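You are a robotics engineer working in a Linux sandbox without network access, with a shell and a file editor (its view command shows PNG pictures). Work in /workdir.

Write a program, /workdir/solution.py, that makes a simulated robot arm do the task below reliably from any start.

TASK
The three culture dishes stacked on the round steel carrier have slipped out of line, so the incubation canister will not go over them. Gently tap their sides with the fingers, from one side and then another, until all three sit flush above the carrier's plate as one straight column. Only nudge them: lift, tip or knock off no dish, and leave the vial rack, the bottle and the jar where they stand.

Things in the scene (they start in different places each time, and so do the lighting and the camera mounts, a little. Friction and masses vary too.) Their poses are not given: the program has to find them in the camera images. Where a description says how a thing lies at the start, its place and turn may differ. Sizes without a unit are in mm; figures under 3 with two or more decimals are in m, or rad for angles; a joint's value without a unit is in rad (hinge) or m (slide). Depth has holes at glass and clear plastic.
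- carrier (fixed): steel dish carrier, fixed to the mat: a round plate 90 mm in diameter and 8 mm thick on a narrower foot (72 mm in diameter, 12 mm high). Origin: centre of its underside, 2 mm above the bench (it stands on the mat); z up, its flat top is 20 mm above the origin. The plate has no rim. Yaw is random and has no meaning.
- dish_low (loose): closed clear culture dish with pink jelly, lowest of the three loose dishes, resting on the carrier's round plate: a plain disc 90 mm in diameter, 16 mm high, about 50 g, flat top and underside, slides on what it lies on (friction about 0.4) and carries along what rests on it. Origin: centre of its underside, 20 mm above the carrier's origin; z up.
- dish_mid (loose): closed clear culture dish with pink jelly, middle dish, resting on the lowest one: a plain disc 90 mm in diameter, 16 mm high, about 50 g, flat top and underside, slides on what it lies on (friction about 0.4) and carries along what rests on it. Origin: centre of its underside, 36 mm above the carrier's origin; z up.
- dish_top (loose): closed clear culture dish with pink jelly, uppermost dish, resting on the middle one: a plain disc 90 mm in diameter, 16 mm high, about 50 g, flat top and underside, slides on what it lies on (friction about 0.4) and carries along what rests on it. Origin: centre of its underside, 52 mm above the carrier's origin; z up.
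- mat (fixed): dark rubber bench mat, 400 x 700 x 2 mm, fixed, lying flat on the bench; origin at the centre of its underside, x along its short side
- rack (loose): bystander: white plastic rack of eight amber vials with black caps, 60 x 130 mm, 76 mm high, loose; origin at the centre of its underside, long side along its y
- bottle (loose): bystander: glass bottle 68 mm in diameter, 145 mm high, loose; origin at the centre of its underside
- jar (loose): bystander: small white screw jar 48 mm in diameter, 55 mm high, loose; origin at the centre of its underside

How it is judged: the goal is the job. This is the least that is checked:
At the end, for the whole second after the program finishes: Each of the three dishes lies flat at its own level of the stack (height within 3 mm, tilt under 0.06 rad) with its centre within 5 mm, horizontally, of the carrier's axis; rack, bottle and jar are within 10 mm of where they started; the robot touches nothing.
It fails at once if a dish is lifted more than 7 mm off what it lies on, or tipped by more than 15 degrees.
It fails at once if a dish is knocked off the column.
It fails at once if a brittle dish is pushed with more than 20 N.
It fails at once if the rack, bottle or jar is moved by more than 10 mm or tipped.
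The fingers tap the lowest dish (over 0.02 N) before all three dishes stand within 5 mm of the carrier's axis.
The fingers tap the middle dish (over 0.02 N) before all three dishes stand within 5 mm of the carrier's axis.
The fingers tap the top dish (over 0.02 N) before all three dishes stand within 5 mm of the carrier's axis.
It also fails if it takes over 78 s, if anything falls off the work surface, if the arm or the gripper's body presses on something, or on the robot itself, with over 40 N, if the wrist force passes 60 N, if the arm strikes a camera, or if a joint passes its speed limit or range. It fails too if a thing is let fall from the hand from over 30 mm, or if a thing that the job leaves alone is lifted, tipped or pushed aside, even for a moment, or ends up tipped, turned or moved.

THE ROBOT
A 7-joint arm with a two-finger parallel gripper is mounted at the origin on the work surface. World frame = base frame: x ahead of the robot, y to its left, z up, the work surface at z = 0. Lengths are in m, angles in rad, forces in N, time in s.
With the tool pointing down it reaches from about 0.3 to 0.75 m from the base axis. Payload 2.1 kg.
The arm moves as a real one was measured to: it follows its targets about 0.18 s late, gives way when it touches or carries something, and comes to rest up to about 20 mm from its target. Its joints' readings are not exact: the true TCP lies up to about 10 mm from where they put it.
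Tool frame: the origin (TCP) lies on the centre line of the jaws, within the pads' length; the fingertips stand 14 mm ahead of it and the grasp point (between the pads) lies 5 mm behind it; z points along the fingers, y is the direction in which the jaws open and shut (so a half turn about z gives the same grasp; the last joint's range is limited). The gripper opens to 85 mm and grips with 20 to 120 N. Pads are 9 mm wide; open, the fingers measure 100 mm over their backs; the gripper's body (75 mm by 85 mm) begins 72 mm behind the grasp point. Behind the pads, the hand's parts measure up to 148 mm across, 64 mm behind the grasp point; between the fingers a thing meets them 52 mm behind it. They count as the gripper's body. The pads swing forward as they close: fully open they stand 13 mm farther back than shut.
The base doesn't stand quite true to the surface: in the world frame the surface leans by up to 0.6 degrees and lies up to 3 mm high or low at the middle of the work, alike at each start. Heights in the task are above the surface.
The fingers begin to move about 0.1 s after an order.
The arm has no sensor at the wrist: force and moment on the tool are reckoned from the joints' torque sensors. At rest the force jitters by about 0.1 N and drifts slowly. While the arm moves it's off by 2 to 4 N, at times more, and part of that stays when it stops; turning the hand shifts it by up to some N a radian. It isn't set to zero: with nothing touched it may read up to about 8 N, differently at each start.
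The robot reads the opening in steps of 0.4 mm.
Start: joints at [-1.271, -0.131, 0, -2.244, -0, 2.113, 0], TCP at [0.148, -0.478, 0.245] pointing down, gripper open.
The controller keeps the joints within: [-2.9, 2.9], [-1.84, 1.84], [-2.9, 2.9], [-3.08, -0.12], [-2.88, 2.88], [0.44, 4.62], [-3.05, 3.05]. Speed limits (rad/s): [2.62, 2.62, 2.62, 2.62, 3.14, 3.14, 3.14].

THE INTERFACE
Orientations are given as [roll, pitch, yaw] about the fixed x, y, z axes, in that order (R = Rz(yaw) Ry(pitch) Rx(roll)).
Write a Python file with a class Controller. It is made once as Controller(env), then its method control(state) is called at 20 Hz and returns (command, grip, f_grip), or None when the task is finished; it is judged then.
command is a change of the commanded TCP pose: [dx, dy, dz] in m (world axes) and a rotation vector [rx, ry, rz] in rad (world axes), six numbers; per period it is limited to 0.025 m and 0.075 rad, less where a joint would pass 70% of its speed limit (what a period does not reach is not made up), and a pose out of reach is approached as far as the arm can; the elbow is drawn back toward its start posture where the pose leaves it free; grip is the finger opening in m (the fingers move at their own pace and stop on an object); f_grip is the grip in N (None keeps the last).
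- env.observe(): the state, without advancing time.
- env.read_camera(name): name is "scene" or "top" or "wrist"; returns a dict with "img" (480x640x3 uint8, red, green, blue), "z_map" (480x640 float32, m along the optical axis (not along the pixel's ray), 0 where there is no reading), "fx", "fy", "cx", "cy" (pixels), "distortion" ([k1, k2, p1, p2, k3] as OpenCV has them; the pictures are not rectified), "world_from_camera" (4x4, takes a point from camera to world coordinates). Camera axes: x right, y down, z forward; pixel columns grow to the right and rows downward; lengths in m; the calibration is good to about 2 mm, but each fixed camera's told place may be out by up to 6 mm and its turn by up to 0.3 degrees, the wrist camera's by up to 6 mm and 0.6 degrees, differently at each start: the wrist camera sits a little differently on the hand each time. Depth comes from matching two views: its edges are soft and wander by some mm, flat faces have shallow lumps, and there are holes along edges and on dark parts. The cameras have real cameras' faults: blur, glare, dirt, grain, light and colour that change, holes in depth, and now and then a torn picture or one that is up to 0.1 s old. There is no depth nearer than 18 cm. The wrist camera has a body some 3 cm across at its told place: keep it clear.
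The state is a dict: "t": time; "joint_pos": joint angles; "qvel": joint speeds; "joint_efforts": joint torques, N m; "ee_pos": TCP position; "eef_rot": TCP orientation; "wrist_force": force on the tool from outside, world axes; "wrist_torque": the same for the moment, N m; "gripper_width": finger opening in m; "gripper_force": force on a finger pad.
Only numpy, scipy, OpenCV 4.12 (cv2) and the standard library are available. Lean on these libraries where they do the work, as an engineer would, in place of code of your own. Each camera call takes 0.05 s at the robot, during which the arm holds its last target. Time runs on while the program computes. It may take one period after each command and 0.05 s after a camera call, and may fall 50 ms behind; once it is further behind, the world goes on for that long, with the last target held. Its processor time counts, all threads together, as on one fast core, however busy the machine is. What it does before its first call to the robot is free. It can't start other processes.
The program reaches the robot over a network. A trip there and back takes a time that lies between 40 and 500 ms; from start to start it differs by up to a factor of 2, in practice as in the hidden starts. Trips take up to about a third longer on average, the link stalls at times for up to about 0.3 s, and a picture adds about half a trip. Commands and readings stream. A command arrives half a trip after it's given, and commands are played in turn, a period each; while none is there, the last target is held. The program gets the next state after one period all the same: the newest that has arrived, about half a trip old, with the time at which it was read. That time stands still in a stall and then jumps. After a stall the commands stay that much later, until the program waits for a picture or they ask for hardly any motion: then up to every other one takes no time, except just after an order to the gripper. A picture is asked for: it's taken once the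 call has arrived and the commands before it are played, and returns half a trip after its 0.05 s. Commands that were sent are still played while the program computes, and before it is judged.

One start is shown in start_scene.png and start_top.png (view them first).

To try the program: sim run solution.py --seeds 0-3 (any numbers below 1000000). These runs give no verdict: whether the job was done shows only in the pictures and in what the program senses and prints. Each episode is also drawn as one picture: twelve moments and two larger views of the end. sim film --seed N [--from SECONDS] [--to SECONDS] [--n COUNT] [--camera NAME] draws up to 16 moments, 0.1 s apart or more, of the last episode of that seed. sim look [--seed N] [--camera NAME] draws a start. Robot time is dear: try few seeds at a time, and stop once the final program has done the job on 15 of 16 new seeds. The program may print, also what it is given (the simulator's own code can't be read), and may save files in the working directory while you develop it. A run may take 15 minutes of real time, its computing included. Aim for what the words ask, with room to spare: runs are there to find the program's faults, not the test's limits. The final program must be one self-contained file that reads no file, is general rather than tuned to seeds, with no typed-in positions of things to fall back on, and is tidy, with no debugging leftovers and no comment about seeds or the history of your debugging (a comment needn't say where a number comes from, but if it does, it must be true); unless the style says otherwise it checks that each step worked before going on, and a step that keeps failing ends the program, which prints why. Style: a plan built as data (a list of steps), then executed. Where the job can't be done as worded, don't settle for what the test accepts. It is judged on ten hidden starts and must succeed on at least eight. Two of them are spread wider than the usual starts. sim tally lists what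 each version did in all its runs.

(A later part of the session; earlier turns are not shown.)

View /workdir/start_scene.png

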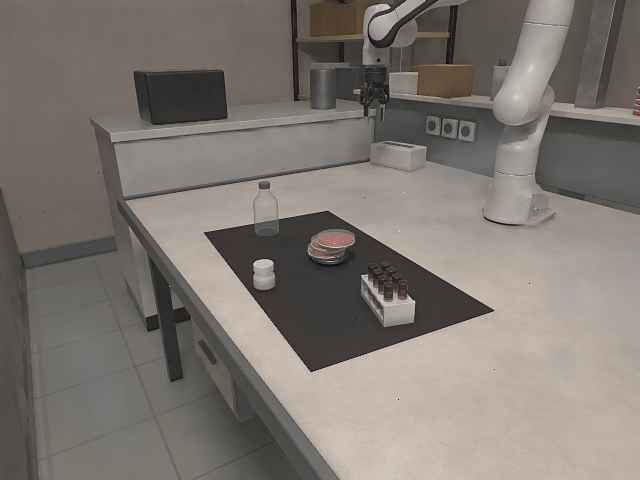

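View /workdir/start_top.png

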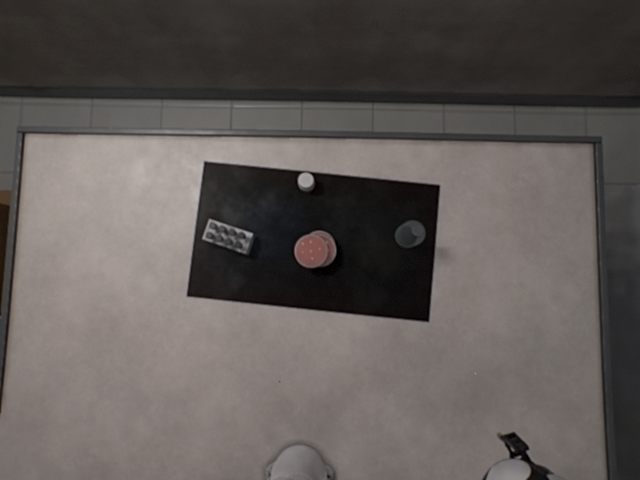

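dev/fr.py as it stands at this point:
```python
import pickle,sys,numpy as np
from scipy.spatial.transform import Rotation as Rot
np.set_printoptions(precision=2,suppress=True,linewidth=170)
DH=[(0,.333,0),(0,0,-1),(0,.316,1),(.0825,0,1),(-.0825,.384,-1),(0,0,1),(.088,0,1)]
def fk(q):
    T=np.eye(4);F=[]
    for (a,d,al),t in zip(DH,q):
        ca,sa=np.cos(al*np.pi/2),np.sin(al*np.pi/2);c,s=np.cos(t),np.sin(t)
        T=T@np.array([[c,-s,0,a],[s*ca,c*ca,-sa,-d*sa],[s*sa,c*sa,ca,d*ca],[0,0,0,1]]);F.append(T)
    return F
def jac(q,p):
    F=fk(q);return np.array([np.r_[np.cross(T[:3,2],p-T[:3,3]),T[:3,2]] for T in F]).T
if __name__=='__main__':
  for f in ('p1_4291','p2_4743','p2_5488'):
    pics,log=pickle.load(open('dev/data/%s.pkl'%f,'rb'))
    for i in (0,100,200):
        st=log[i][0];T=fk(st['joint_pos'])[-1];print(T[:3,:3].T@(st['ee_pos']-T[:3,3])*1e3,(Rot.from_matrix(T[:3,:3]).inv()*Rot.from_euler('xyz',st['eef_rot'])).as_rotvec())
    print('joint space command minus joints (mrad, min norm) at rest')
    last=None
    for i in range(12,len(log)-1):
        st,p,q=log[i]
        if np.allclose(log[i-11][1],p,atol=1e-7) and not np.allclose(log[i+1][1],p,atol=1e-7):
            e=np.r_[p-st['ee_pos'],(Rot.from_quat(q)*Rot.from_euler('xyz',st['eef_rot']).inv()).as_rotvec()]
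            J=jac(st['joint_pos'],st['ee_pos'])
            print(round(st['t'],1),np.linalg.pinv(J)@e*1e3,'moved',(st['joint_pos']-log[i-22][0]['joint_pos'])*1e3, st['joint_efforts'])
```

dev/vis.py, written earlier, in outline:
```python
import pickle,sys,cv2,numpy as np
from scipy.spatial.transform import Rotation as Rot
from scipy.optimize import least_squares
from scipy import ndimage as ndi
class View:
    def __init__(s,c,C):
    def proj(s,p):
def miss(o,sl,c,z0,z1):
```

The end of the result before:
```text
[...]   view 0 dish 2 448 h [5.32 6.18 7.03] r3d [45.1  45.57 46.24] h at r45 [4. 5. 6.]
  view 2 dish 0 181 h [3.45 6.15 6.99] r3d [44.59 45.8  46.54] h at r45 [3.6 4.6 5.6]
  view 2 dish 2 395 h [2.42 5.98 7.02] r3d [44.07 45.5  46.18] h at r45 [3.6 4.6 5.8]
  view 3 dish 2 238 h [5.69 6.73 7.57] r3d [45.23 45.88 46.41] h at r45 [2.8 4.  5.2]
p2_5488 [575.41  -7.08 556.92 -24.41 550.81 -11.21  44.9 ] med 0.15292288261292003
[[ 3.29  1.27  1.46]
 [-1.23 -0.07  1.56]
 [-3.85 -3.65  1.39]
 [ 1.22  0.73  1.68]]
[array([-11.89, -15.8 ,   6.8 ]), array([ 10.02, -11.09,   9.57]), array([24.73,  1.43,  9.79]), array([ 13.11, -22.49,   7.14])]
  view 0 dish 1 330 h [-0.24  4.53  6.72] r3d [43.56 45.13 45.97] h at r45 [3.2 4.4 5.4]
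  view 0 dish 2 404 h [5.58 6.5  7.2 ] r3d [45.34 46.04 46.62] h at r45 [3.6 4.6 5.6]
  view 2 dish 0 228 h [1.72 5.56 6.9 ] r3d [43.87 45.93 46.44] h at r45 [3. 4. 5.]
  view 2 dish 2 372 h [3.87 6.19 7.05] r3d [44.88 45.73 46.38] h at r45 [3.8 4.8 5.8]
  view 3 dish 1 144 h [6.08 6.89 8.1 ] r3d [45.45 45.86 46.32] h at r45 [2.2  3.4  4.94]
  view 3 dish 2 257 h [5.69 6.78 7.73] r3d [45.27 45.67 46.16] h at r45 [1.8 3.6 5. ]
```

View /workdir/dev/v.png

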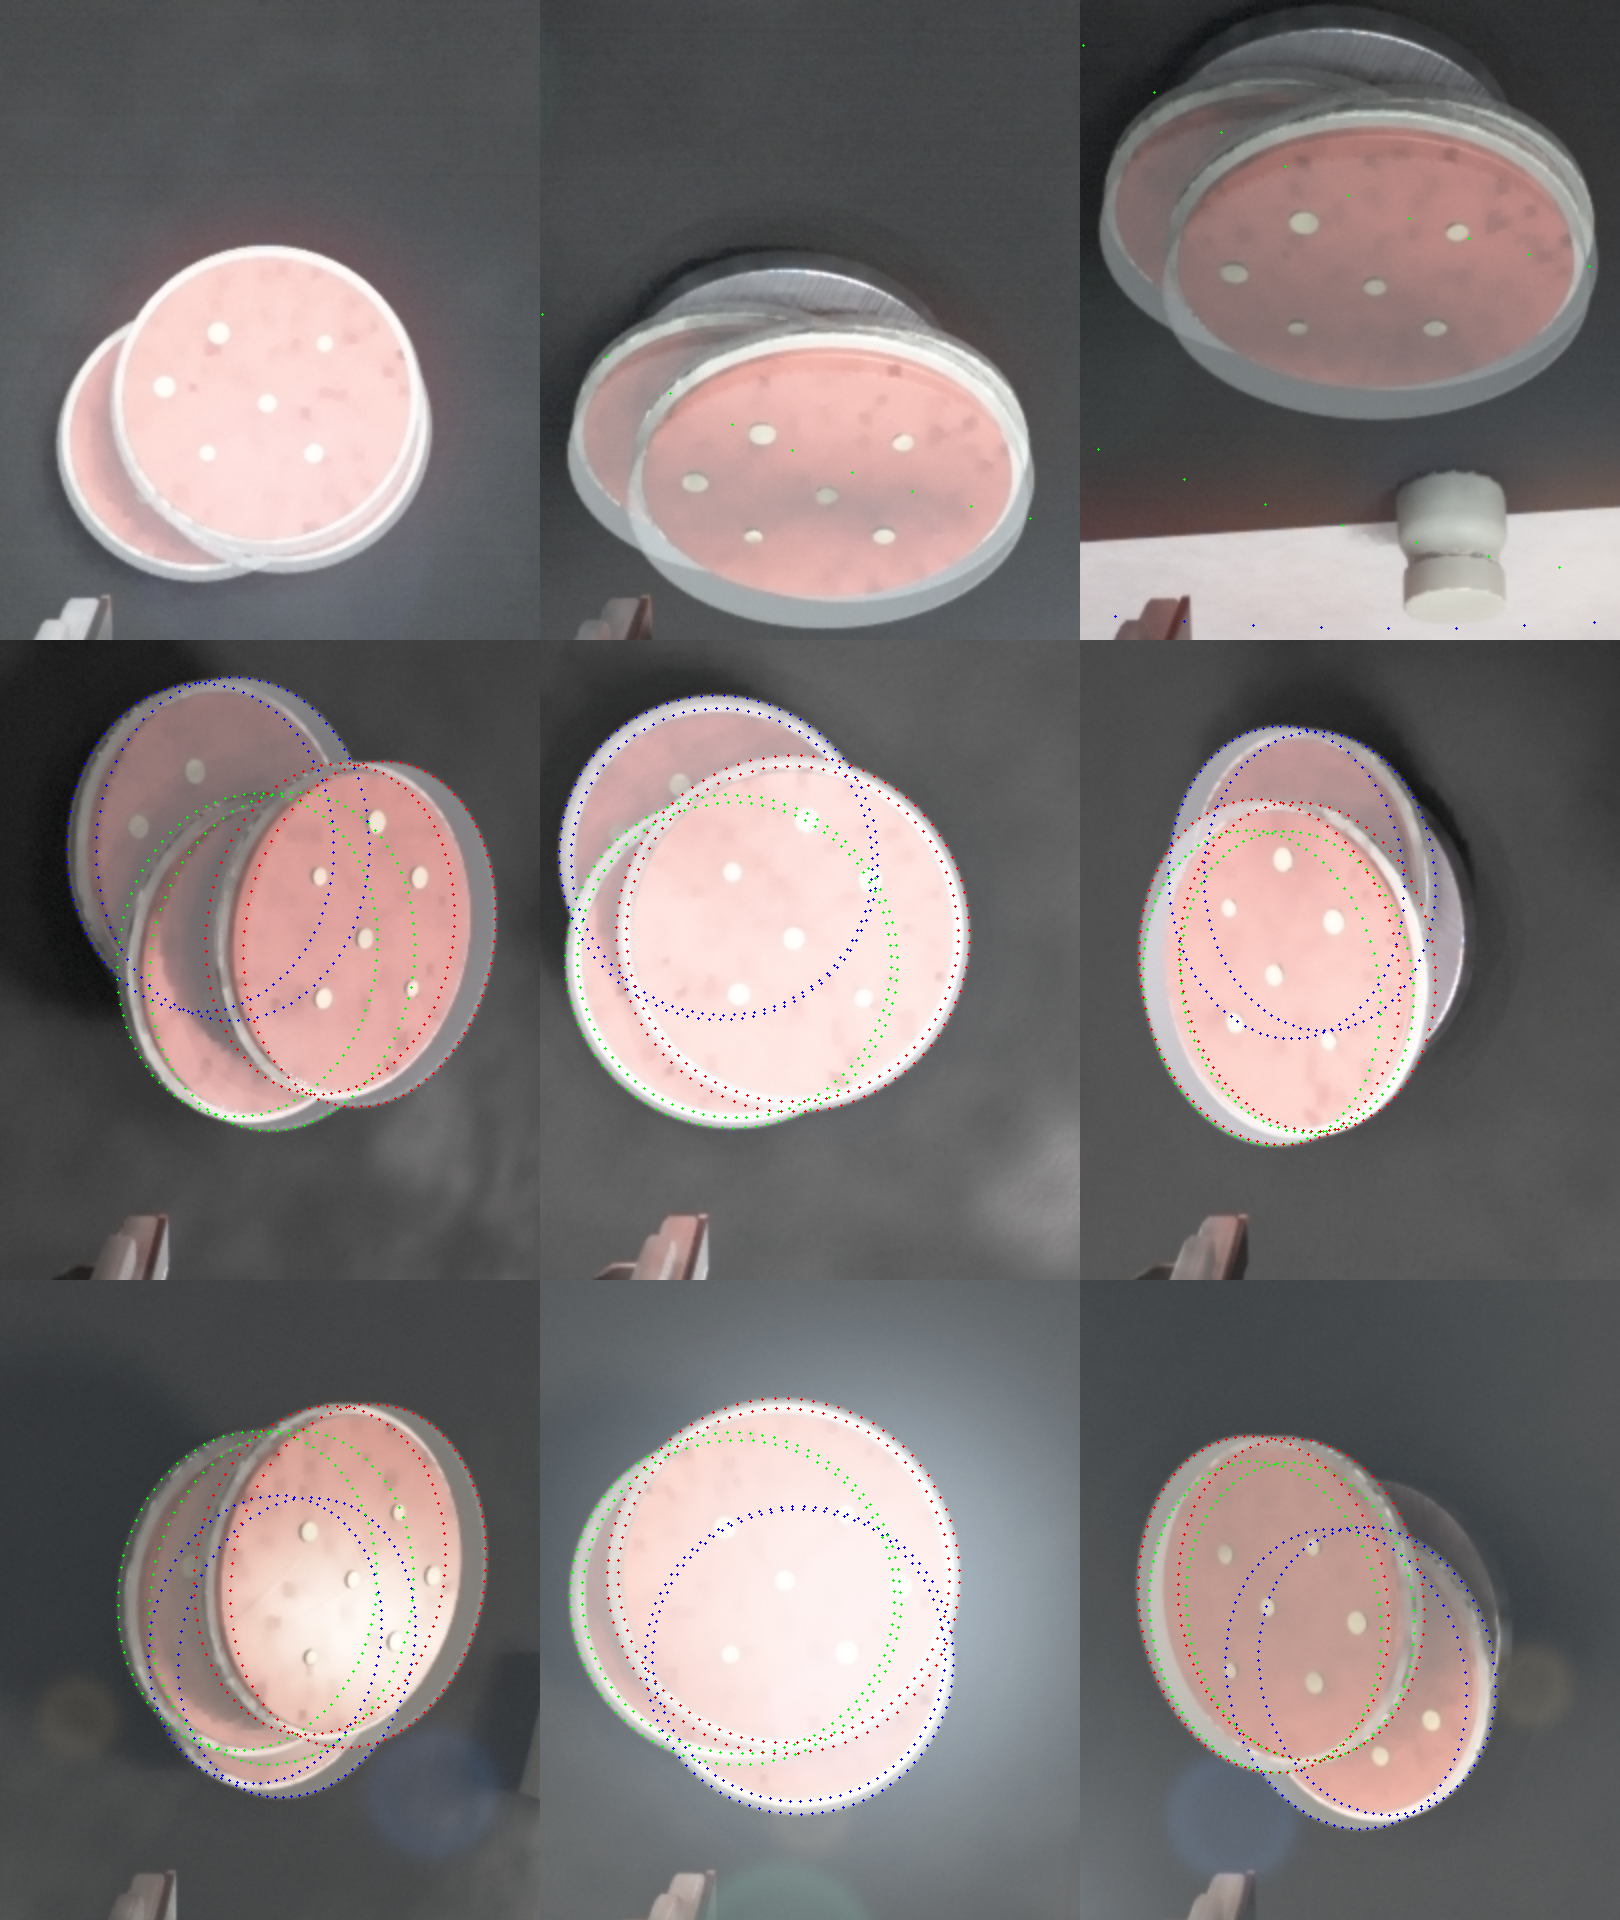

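```bash
cd /workdir; cat > dev/fr2.py <<'E'
import sys;sys.path.insert(0,'dev')
from fr import *
for f in ('p2_4743','p2_5488'):
    pics,log=pickle.load(open('dev/data/%s.pkl'%f,'rb'));L=log[-265:]
    q=np.array([l[0]['joint_pos'] for l in L]);t=np.array([l[0]['t'] for l in L]);tau=np.array([l[0]['joint_efforts'] for l in L])
    keep=np.r_[True,np.diff(t)>0];v=np.gradient(q[keep],t[keep],axis=0);qq=q[keep];ta=tau[keep]
    for j in range(7):
        m=np.abs(v[:,j])>.006
        if (v[m,j]>0).sum()<3 or (v[m,j]<0).sum()<3: print(j,'one way',ta[m,j].mean() if m.any() else 0,np.sign(v[m,j]).sum(),ta[:,j].min(),ta[:,j].max());continue
        A=np.c_[np.sign(v[m,j]),np.ones(m.sum()),(qq[m]-qq.mean(0))[:,[1,3]]]
        k=np.linalg.lstsq(A,ta[m,j],rcond=None)[0];print(j,m.sum(),k,np.std(A@k-ta[m,j]))
    # stiffness: torque change against command change while all joints stand still
    Kq=np.diag([40,30,50,25,35,25,10.])
    for i in range(0,len(L)-8):
        a,b=L[i],L[i+6]
        dp=L[i+1][1]-L[i-5][1] if i>5 else np.zeros(3)
        if np.abs(a[0]['joint_pos']-b[0]['joint_pos']).max()<1e-3 and np.linalg.norm(dp)>.004:
            J=jac(a[0]['joint_pos'],a[0]['ee_pos']);dq=np.linalg.pinv(J)@np.r_[dp,0,0,0]
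            print(dp*1e3,b[0]['joint_efforts']-a[0]['joint_efforts'],'joint',Kq@dq,'cart750',J[:3].T@dp*750)
E
python3 dev/fr2.py
```

```text
0 116 [  0.95  -0.24 -28.54  16.51] 0.24897151664031175
1 98 [  1.28 -35.88 -33.64 -16.35] 0.17396702404092046
2 one way -0.448224682244635 -115.0 -1.2728218770273663 0.474614813437597
3 88 [  1.06  21.73 -14.84  13.96] 0.22783085735735592
4 one way 0 0.0 0.07162250313279019 1.170533037361466
5 57 [ 0.6   2.29 -2.55  1.61] 0.07403070703469446
6 41 [ 0.52  0.01 -0.4   0.15] 0.009778557688099878
[ 0.   -4.11  0.  ] [-0.32  0.07 -0.45 -0.18 -0.01 -0.04 -0.04] joint [-0.18 -0.07 -0.15 -0.08 -0.    0.05 -0.07] cart750 [-1.62  0.14 -1.72 -0.33 -0.41 -0.3  -0.  ]
[ 0.   -4.84  0.  ] [-0.46 -0.03 -0.53 -0.17 -0.02 -0.02 -0.08] joint [-0.21 -0.08 -0.18 -0.1  -0.    0.06 -0.09] cart750 [-1.91  0.17 -2.03 -0.39 -0.48 -0.35 -0.  ]
[0.   0.   4.11] [-0.05 -1.31  0.    0.86  0.04 -0.12  0.  ] joint [ 0.   -0.23  0.01  0.05  0.03 -0.24 -0.01] cart750 [ 0.   -1.64 -0.03  1.2  -0.05  0.21 -0.  ]
[0.   0.   4.84] [-0.04 -1.49  0.01  0.99  0.04 -0.11  0.  ] joint [ 0.   -0.27  0.02  0.06  0.04 -0.28 -0.02] cart750 [ 0.   -1.93 -0.03  1.41 -0.05  0.25 -0.  ]
[0.   0.   5.52] [-0.1  -1.67 -0.05  1.1   0.04 -0.1  -0.  ] joint [ 0.   -0.3   0.02  0.07  0.04 -0.32 -0.02] cart750 [ 0.   -2.2  -0.03  1.61 -0.06  0.28 -0.  ]
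[ 0.    0.   -4.11] [-0.03  1.19  0.02 -0.83 -0.03  0.12  0.02] joint [-0.    0.21 -0.01 -0.07 -0.03  0.24  0.01] cart750 [ 0.    1.64  0.02 -1.24  0.05 -0.21  0.  ]
[ 0.    0.   -4.84] [-0.03  1.45  0.02 -1.01 -0.04  0.15  0.02] joint [-0.    0.24 -0.01 -0.08 -0.04  0.28  0.02] cart750 [ 0.    1.93  0.02 -1.46  0.06 -0.25  0.  ]
[ 0.    0.   -5.52] [-0.02  1.62  0.02 -1.14 -0.04  0.16  0.02] joint [-0.    0.28 -0.02 -0.09 -0.04  0.32  0.02] cart750 [ 0.    2.2   0.03 -1.66  0.07 -0.28  0.  ]
[ 0.    0.   -6.16] [-0.03  1.76  0.02 -1.25 -0.05  0.17  0.03] joint [-0.    0.31 -0.02 -0.1  -0.05  0.36  0.02] cart750 [ 0.    2.46  0.03 -1.85  0.08 -0.31  0.  ]
[ 0.    0.   -6.73] [-0.03  1.74  0.01 -1.26 -0.04  0.21  0.02] joint [-0.01  0.34 -0.02 -0.11 -0.05  0.39  0.02] cart750 [ 0.    2.68  0.03 -2.03  0.09 -0.34  0.  ]
[ 0.    0.   -7.24] [ 0.09  1.61  0.12 -1.18 -0.04  0.31  0.03] joint [-0.01  0.37 -0.02 -0.12 -0.06  0.42  0.02] cart750 [ 0.    2.89  0.04 -2.18  0.09 -0.37  0.  ]
0 112 [  0.89  -1.5  -66.05  39.55] 0.332325006216505
1 100 [  1.13 -48.08 -32.36   0.74] 0.2981042394040785
2 one way -2.6845012394960874 -119.0 -3.6255304443179353 -1.5355786121210033
3 82 [ 1.2  24.98 -2.57  0.73] 0.23392707972823704
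4 one way 1.2235888071234464 62.0 0.9257041401358859 1.3045711879906225
5 50 [ 0.54  2.8  -5.3  -4.73] 0.07058205562653
6 20 [ 0.47  0.07  1.48 -2.46] 0.015673966255193517
[0.   0.   4.11] [ 0.01 -0.85 -0.01  0.53 -0.   -0.04 -0.01] joint [ 0.01 -0.18  0.01  0.05  0.02 -0.2  -0.02] cart750 [ 0.   -1.96 -0.15  1.31 -0.12  0.21 -0.  ]
[0.   0.   4.84] [-0.02 -1.24 -0.04  0.77 -0.   -0.06 -0.01] joint [ 0.01 -0.22  0.01  0.06  0.03 -0.23 -0.02] cart750 [ 0.   -2.31 -0.18  1.55 -0.14  0.25 -0.  ]
[0.   0.   5.52] [-0.   -1.23 -0.03  0.78  0.01 -0.07 -0.01] joint [ 0.01 -0.25  0.01  0.06  0.03 -0.26 -0.02] cart750 [ 0.   -2.63 -0.2   1.77 -0.16  0.29 -0.  ]
[0.   0.   6.16] [ 0.01 -1.41 -0.03  0.88  0.   -0.08 -0.  ] joint [ 0.01 -0.27  0.01  0.07  0.03 -0.29 -0.03] cart750 [ 0.   -2.93 -0.23  1.97 -0.18  0.32  0.  ]
[0.   0.   6.73] [ 0.01 -1.62 -0.03  1.03  0.01 -0.09 -0.  ] joint [ 0.01 -0.3   0.01  0.08  0.04 -0.32 -0.03] cart750 [ 0.   -3.21 -0.25  2.15 -0.19  0.35 -0.  ]
[0.   0.   7.24] [-0.01 -1.79 -0.04  1.15  0.02 -0.13 -0.  ] joint [ 0.01 -0.32  0.02  0.08  0.04 -0.35 -0.03] cart750 [ 0.   -3.45 -0.27  2.31 -0.21  0.37 -0.  ]
[0.   0.   7.68] [ 0.1  -1.85  0.04  1.24  0.01 -0.15 -0.02] joint [ 0.01 -0.34  0.02  0.09  0.04 -0.37 -0.03] cart750 [ 0.   -3.66 -0.28  2.46 -0.22  0.4  -0.  ]
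[ 0.    0.   -4.11] [-0.01  1.07  0.06 -0.71 -0.01  0.06  0.01] joint [-0.01  0.17 -0.01 -0.07 -0.02  0.2   0.02] cart750 [ 0.    1.96  0.14 -1.34  0.13 -0.22 -0.  ]
[ 0.    0.   -4.84] [-0.03  1.35  0.06 -0.9  -0.01  0.08  0.02] joint [-0.01  0.2  -0.01 -0.08 -0.03  0.24  0.02] cart750 [ 0.    2.31  0.17 -1.58  0.15 -0.26  0.  ]
[ 0.    0.   -5.52] [-0.06  1.58  0.05 -1.04 -0.02  0.09  0.03] joint [-0.01  0.23 -0.01 -0.09 -0.03  0.27  0.03] cart750 [ 0.    2.63  0.19 -1.8   0.17 -0.29 -0.  ]
[ 0.    0.   -6.16] [-0.05  1.55  0.04 -1.02 -0.01  0.09  0.02] joint [-0.01  0.25 -0.01 -0.1  -0.03  0.3   0.03] cart750 [ 0.    2.93  0.21 -2.01  0.19 -0.33  0.  ]
[ 0.    0.   -6.73] [-0.04  1.84  0.07 -1.23 -0.02  0.12  0.03] joint [-0.01  0.28 -0.01 -0.11 -0.04  0.33  0.03] cart750 [ 0.    3.21  0.23 -2.2   0.21 -0.36  0.  ]
[ 0.    0.   -7.24] [-0.03  1.85  0.07 -1.22 -0.01  0.12  0.03] joint [-0.01  0.3  -0.01 -0.12 -0.04  0.36  0.03] cart750 [ 0.    3.45  0.25 -2.36  0.22 -0.38  0.  ]
[ 0.    0.   -7.68] [-0.04  1.67  0.06 -1.15 -0.01  0.16  0.04] joint [-0.01  0.32 -0.02 -0.12 -0.04  0.38  0.03] cart750 [ 0.    3.66  0.27 -2.51  0.23 -0.41 -0.  ]
```

```bash
cd /workdir; cat > dev/cal.py <<'E'
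import sys;sys.path.insert(0,'dev')
from vis import *
from fr import fk
MOUNT=None
data=[]
for f,C,idx,x0 in (('p1_4291',(.429,.114),(0,1,2,4,5,7,8,9),None),('p2_4743',(.474,.001),(0,1,2,3,4,5,6),[456.23,-22.25,485.05,-17.93,477.55,-1.55]),('p2_5488',(.549,-.006),(0,1,2,3,4,5,6),[575.41,-7.08,556.92,-24.41,550.81,-11.21])):
    pics,log=pickle.load(open('dev/data/%s.pkl'%f,'rb'));C=np.array(C)
    W=[p for p in pics if p[0]=='wrist'];V=[View(W[i][1],C) for i in idx];n=len(V)
    for v in V:
        m=(v.e[:,1]<283)&(v.e[:,1]>2);v.sl=v.sl[m]
    def res(x,V=V):
        r=[]
        for i,v in enumerate(V):
            o=v.o+np.r_[x[6+3*i:9+3*i]]
            r.append(np.min([miss(o,v.sl,x[2*k:2*k+2],Z[k],Z[k]+.016) for k in range(3)],0)-.0447)
        return np.concatenate(r+[x[6:]*.05])*1e3
    if x0 is None:
        best=None;rng=np.random.default_rng(0)
        for _ in range(20):
            s=least_squares(lambda x:res(x,[V[0],V[3]]),np.r_[np.tile(C,3)+rng.normal(0,.012,6),np.zeros(6)],loss='cauchy',f_scale=.7,x_scale=1e-3,max_nfev=30)
            if best is None or s.cost<best.cost:best=s
        x0=best.x[:6]*1e3
    s=least_squares(res,np.r_[np.array(x0)*1e-3,np.zeros(3*n)],loss='soft_l1',f_scale=.5,x_scale=1e-3);x=s.x
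    print(f,x[:6]*1e3,np.median(np.abs(s.fun)))
    for i,v in enumerate(V): print('  ',x[6+3*i:9+3*i]*1e3,v.k*1e3,W[idx[i]][2]['joint_pos'])
    # camera-frame observations: point at top dish, plane normal
    obs=[]
    for i,v in enumerate(V):
        o=v.o+x[6+3*i:9+3*i];q=W[idx[i]][2]['joint_pos']
        M=np.linalg.inv(fk(q)[-1])@v.c['world_from_camera']
        obs.append((q,M,(np.r_[x[4:6],.06]-o)@v.R,v.R[2]))
    def r2(y):
        r=[]
        for q,M,p,nn in obs:
            E=np.eye(4);E[:3,:3]=Rot.from_rotvec(y[7:10]).as_matrix();E[:3,3]=y[10:13]
            T=fk(q+y[:7])[-1]@M@E
            r.append(np.r_[(T[:3,:3]@p+T[:3,3]-y[13:16])/.0005,((T[:3,:3]@nn)[:2]-y[16:18])/.002])
        return np.concatenate(r+[y[:7]/.02,y[7:10]/.007,y[10:13]/.004,y[16:18]/.007])
    s=least_squares(r2,np.r_[np.zeros(13),C,.06,0,0],x_scale=1e-3);y=s.x*1e3
    print('dq',y[:7],'rot',y[7:10],'t',y[10:13],'P',y[13:16],'n',y[16:]);print(s.fun[:5*n].reshape(-1,5)*[.5,.5,.5,2,2])
E
python3 dev/cal.py
```

```text
p1_4291 [457.63  77.04 448.07 104.92 436.53  99.18] 0.1158028249299281
   [-6.99  5.18  1.35] [ 14.08 -12.49  12.69] [-0.1  -0.18  0.33 -2.42  0.09  2.24  0.16]
   [-5.25  2.22  1.07] [14.09 -8.81 12.27] [ 0.02  0.02  0.22 -2.48  0.02  2.49  0.21]
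   [-5.35  2.09  0.56] [14.39 -8.39 11.74] [ 0.09  0.12  0.14 -2.37 -0.01  2.49  0.22]
   [-1.43 -3.77  0.94] [ 7.87  5.76 13.43] [-0.4  -0.35  0.73 -3.05 -0.31  3.33  0.66]
   [ 2.82 -4.74  0.81] [-5.31 10.12 10.2 ] [-0.99 -0.7   1.32 -3.07 -0.54  3.75  1.11]
   [ 3.08 -0.95  0.8 ] [-15.42  -5.46  11.35] [-1.75 -1.01  1.67 -2.02 -2.12  4.34  1.1 ]
   [ 6.48 -4.44  0.84] [-20.01  -1.17  10.33] [-1.67 -0.84  1.63 -2.2  -2.14  4.19  0.01]
   [6.44 4.35 0.75] [-19.14 -12.74  11.58] [-1.98 -1.19  1.66 -1.85 -2.    4.57  2.53]
dq [  0.     1.65  -1.01  -1.77  19.08  -9.3  -14.01] rot [ 2.61  4.24 -1.55] t [ 3.52 -1.18  0.63] P [435.41 102.52  68.61] n [ 3.25 -3.76]
[[ 0.17  0.16 -0.07  0.28 -0.63]
 [-0.13 -0.09 -0.1   0.25  0.02]
 [ 0.08 -0.13  0.4  -0.04 -0.19]
 [ 0.11 -0.01 -0.17 -0.32  0.55]
 [-0.01 -0.01 -0.13  0.82 -0.57]
 [-0.04  0.15  0.02 -0.27 -0.34]
 [-0.02 -0.02 -0.04  0.19 -0.05]
 [-0.16 -0.04  0.08 -0.64  0.92]]
p2_4743 [456.01 -20.27 484.78 -15.88 477.31   0.41] 0.14894009659645324
   [5.69 5.22 0.99] [ -8.2  -24.59   8.9 ] [-0.48  0.23  0.08 -2.1   0.61  1.98 -0.74]
   [-0.29  1.19  1.43] [ 13.04 -19.25  14.12] [-0.13  0.12  0.17 -2.13  0.    2.14  0.03]
   [-2.59 -5.81  1.44] [24.36 -5.9  14.13] [ 0.35  0.29  0.11 -2.06 -0.65  1.95  0.82]
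   [0.03 2.38 2.09] [ 13.59 -28.02  11.95] [ 0.01  0.81  0.02 -1.18 -0.01  1.4   0.05]
   [ 0.05 -0.3   0.85] [ 12.65 -17.83  14.28] [ 0.    0.08  0.01 -2.32 -0.01  2.25  0.04]
   [-1.29 -0.84  0.75] [17.88 -8.85 14.02] [-0.01  0.07  0.01 -2.32 -0.15  2.32 -1.06]
   [-0.96 -1.99  0.79] [19.66 -5.94 14.07] [ 0.1   0.19  0.06 -2.22 -0.15  2.33 -0.95]
dq [ -0.    -1.27   0.43  -6.46  17.96  -9.95 -16.04] rot [ 3.09  5.76 -0.2 ] t [-0.79  0.99  2.46] P [470.73   5.04  68.72] n [ 5.29 -2.11]
[[-0.16 -0.29  0.02  0.48  0.28]
 [-0.04 -0.04 -0.23  0.19  0.58]
 [ 0.1  -0.22 -0.25 -0.56  0.81]
 [-0.14  0.2   0.06  0.02 -0.62]
 [ 0.05  0.22  0.02  0.53 -0.09]
 [ 0.09  0.2   0.16  0.01 -0.59]
 [ 0.1  -0.07  0.21 -0.24 -0.55]]
p2_5488 [575.1   -5.06 556.65 -22.42 550.54  -9.23] 0.12930342374594533
   [3.16 3.82 0.77] [-11.89 -15.8    6.8 ] [-0.57  0.42  0.22 -1.83  0.54  1.96 -0.62]
   [-1.47  1.91  0.56] [ 10.02 -11.09   9.57] [-0.11  0.32  0.14 -1.85 -0.03  2.07  0.05]
   [-4.01 -2.2   0.73] [24.73  1.43  9.79] [ 0.42  0.46 -0.03 -1.8  -0.62  1.92  0.72]
   [0.61 2.63 0.88] [ 13.11 -22.49   7.14] [ 0.08  1.16 -0.04 -0.52 -0.04  1.17  0.08]
   [-1.03  1.45  0.39] [ 11.98 -12.27   9.09] [ 0.1   0.44 -0.05 -1.77 -0.05  2.    0.09]
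   [ 0.87 -3.27  0.34] [12.13 -6.9   9.4 ] [ 0.05  0.34  0.   -1.95 -0.28  2.26 -0.91]
   [ 1.74 -4.58  0.21] [13.44 -4.23  9.58] [ 0.18  0.46 -0.   -1.83 -0.28  2.25 -0.82]
dq [  0.     2.92   0.24  -3.52  17.85  -9.48 -20.  ] rot [ 0.14 -2.49 -3.3 ] t [-0.37 -3.15 -1.62] P [542.07  -7.12  67.03] n [ 5.94 -2.74]
[[ 0.08  0.03 -0.3   0.28  0.13]
 [ 0.14 -0.07 -0.07  0.33  0.05]
 [ 0.03 -0.09 -0.32 -0.15  0.23]
 [-0.17 -0.09  0.1  -0.06 -0.14]
 [ 0.04  0.1   0.18  0.11  0.02]
 [-0.04  0.04  0.1   0.01 -0.12]
 [-0.08  0.08  0.3  -0.04 -0.39]]
```

```bash
cd /workdir; cat > dev/pl.py <<'E'
import sys;sys.path.insert(0,'dev')
from vis import *
ims=[]
for f,C,idx,x0 in (('p1_4291',(.429,.114),(0,4,5,7,8,9),[457.63,77.04,448.07,104.92,436.53,99.18]),('p2_4743',(.474,.001),(0,1,2,3,4,5,6),[456.23,-22.25,485.05,-17.93,477.55,-1.55]),('p2_5488',(.549,-.006),(0,1,2,3,4,5,6),[575.41,-7.08,556.92,-24.41,550.81,-11.21])):
    pics,log=pickle.load(open('dev/data/%s.pkl'%f,'rb'));C=np.array(C)
    W=[p for p in pics if p[0]=='wrist'];V=[View(W[i][1],C) for i in idx];n=len(V)
    for v in V:
        m=(v.e[:,1]<283)&(v.e[:,1]>2);v.sl=v.sl[m]
    def res(x,V=V):
        r=[]
        for i,v in enumerate(V):
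            o=v.o+np.r_[x[6+3*i:9+3*i]]
            r.append(np.min([miss(o,v.sl,x[2*k:2*k+2],Z[k],Z[k]+.016) for k in range(3)],0)-.0447)
        return np.concatenate(r+[x[6:]*.05])*1e3
    x=least_squares(res,np.r_[np.array(x0)*1e-3,np.zeros(3*n)],loss='soft_l1',f_scale=.5,x_scale=1e-3).x
    print(f,x[:6]*1e3)
    for i,v in enumerate(V):
        sh=x[6+3*i:9+3*i];P=v.P+sh;H=v.P[...,2];o=v.o+sh;cen=x[:6].reshape(3,2).mean(0)
        free=v.valid&~ndi.binary_dilation(v.blob,iterations=4)&(np.linalg.norm(P[...,:2]-cen,axis=2)<.09)
        hi=free&(H>.006)&(H<.025);lo=free&(H<=.006)
        lab,k=ndi.label(hi);good=np.unique(lab[hi&(H>.012)]);hi=np.isin(lab,good)&hi
        e=hi&ndi.binary_dilation(lo)
        if e.sum()<40: continue
        d=v.D[e];sl=d[:,:2]/d[:,2:]
        s=least_squares(lambda c:(miss(o,sl,c,.012,.02)-.045)*1e3,cen,loss='soft_l1',x_scale=1e-3);c=s.x
        a=np.linspace(0,2*np.pi,240,endpoint=False);u=np.c_[np.cos(a),np.sin(a)]
        g=cv2.GaussianBlur(v.c['img'].astype(np.float32),(0,0),.7).mean(2)
        def rim(c,z,r=.045): return v.proj(np.c_[c+r*u,a*0+z]-sh)
        near=(u@(o[:2]-c))>.2*np.linalg.norm(o[:2]-c);fr=~ndi.binary_dilation(v.blob,iterations=3)
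        def sm(im,p,o=1):return ndi.map_coordinates(im,p.T[::-1],order=o)
        out=[]
        G=np.arange(-.004,.0041,.00025)
        for z in (.02,.012):
            vis=(sm(fr,rim(c,z),0))&(near|(z>.015))
            if vis.sum()<8: out.append(None);continue
            S=np.array([[np.abs(ndi.uniform_filter1d((sm(g,rim(c+[dx,dy],z,.0446)[vis])-sm(g,rim(c+[dx,dy],z,.0454)[vis])),5)).mean() for dy in G] for dx in G])
            k=np.unravel_index(S.argmax(),S.shape);out.append((np.round((c+G[list(k)])*1e3,1),int(vis.sum()),round(float(S.max()),1),round(float(np.median(S)),1)))
        print(' ',idx[i],'cam dir',(o[:2]-c)/(o[2]-.02),e.sum(),c*1e3,'sd',s.fun.std().round(2),out)
        im=cv2.resize(cv2.convertScaleAbs(v.c['img'][...,::-1],alpha=1.8,beta=-40),None,fx=2,fy=2)
        for z in (.02,.012):
            for p in rim(c,z)[::4]: cv2.circle(im,tuple((p*2+.5).round().astype(int)),1,(0,255,0),-1)
        p=v.proj(np.r_[c,.02]-sh).astype(int)*2;im=cv2.copyMakeBorder(im,300,300,300,300,0);ims.append(im[p[1]+50:p[1]+550,p[0]+50:p[0]+550])
while len(ims)%3: ims.append(ims[0]*0)
cv2.imwrite('dev/v.png',np.vstack([np.hstack(ims[i:i+3]) for i in range(0,len(ims),3)]))
E
python3 dev/pl.py
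```

View /workdir/dev/v.png

```text
p1_4291 [455.64  77.89 446.04 105.82 434.53 100.07]
  4 cam dir [-0.99  0.02] 152 [446.18  90.2 ] sd 0.56 [(array([445.7,  90.4]), 59, 57.7, 11.3), (array([450.2,  88.4]), 79, 19.4, 5.3)]
  5 cam dir [-1.05  0.04] 170 [446.11  90.45] sd 0.4 [(array([445.9,  90.7]), 62, 46.3, 7.4), (array([450.1,  87.7]), 82, 11.0, 4.3)]
p2_4743 [456.01 -20.27 484.78 -15.88 477.31   0.41]
  2 cam dir [-0.12  0.76] 115 [468.76 -10.77] sd 1.45 [(array([469.5, -10.3]), 49, 62.2, 11.2), (array([470.5, -14.8]), 64, 56.1, 5.3)]
  3 cam dir [0.36 0.03] 43 [520.2   -9.46] sd 9.98 [(array([516.2,  -9.2]), 148, 1.2, 0.8), (array([523. ,  -9.7]), 105, 1.5, 0.6)]
p2_5488 [575.1   -5.06 556.65 -22.42 550.54  -9.23]
  2 cam dir [-0.19  0.72] 126 [561.79  -4.45] sd 0.45 [(array([561.3,  -4.5]), 59, 15.3, 5.0), (array([562. ,  -8.5]), 75, 15.5, 2.3)]
  3 cam dir [-0.05  0.25] 60 [680.35 -48.61] sd 31.75 [(array([680.6, -44.6]), 240, 2.1, 0.9), (array([679.8, -46.1]), 104, 3.5, 0.8)]
```

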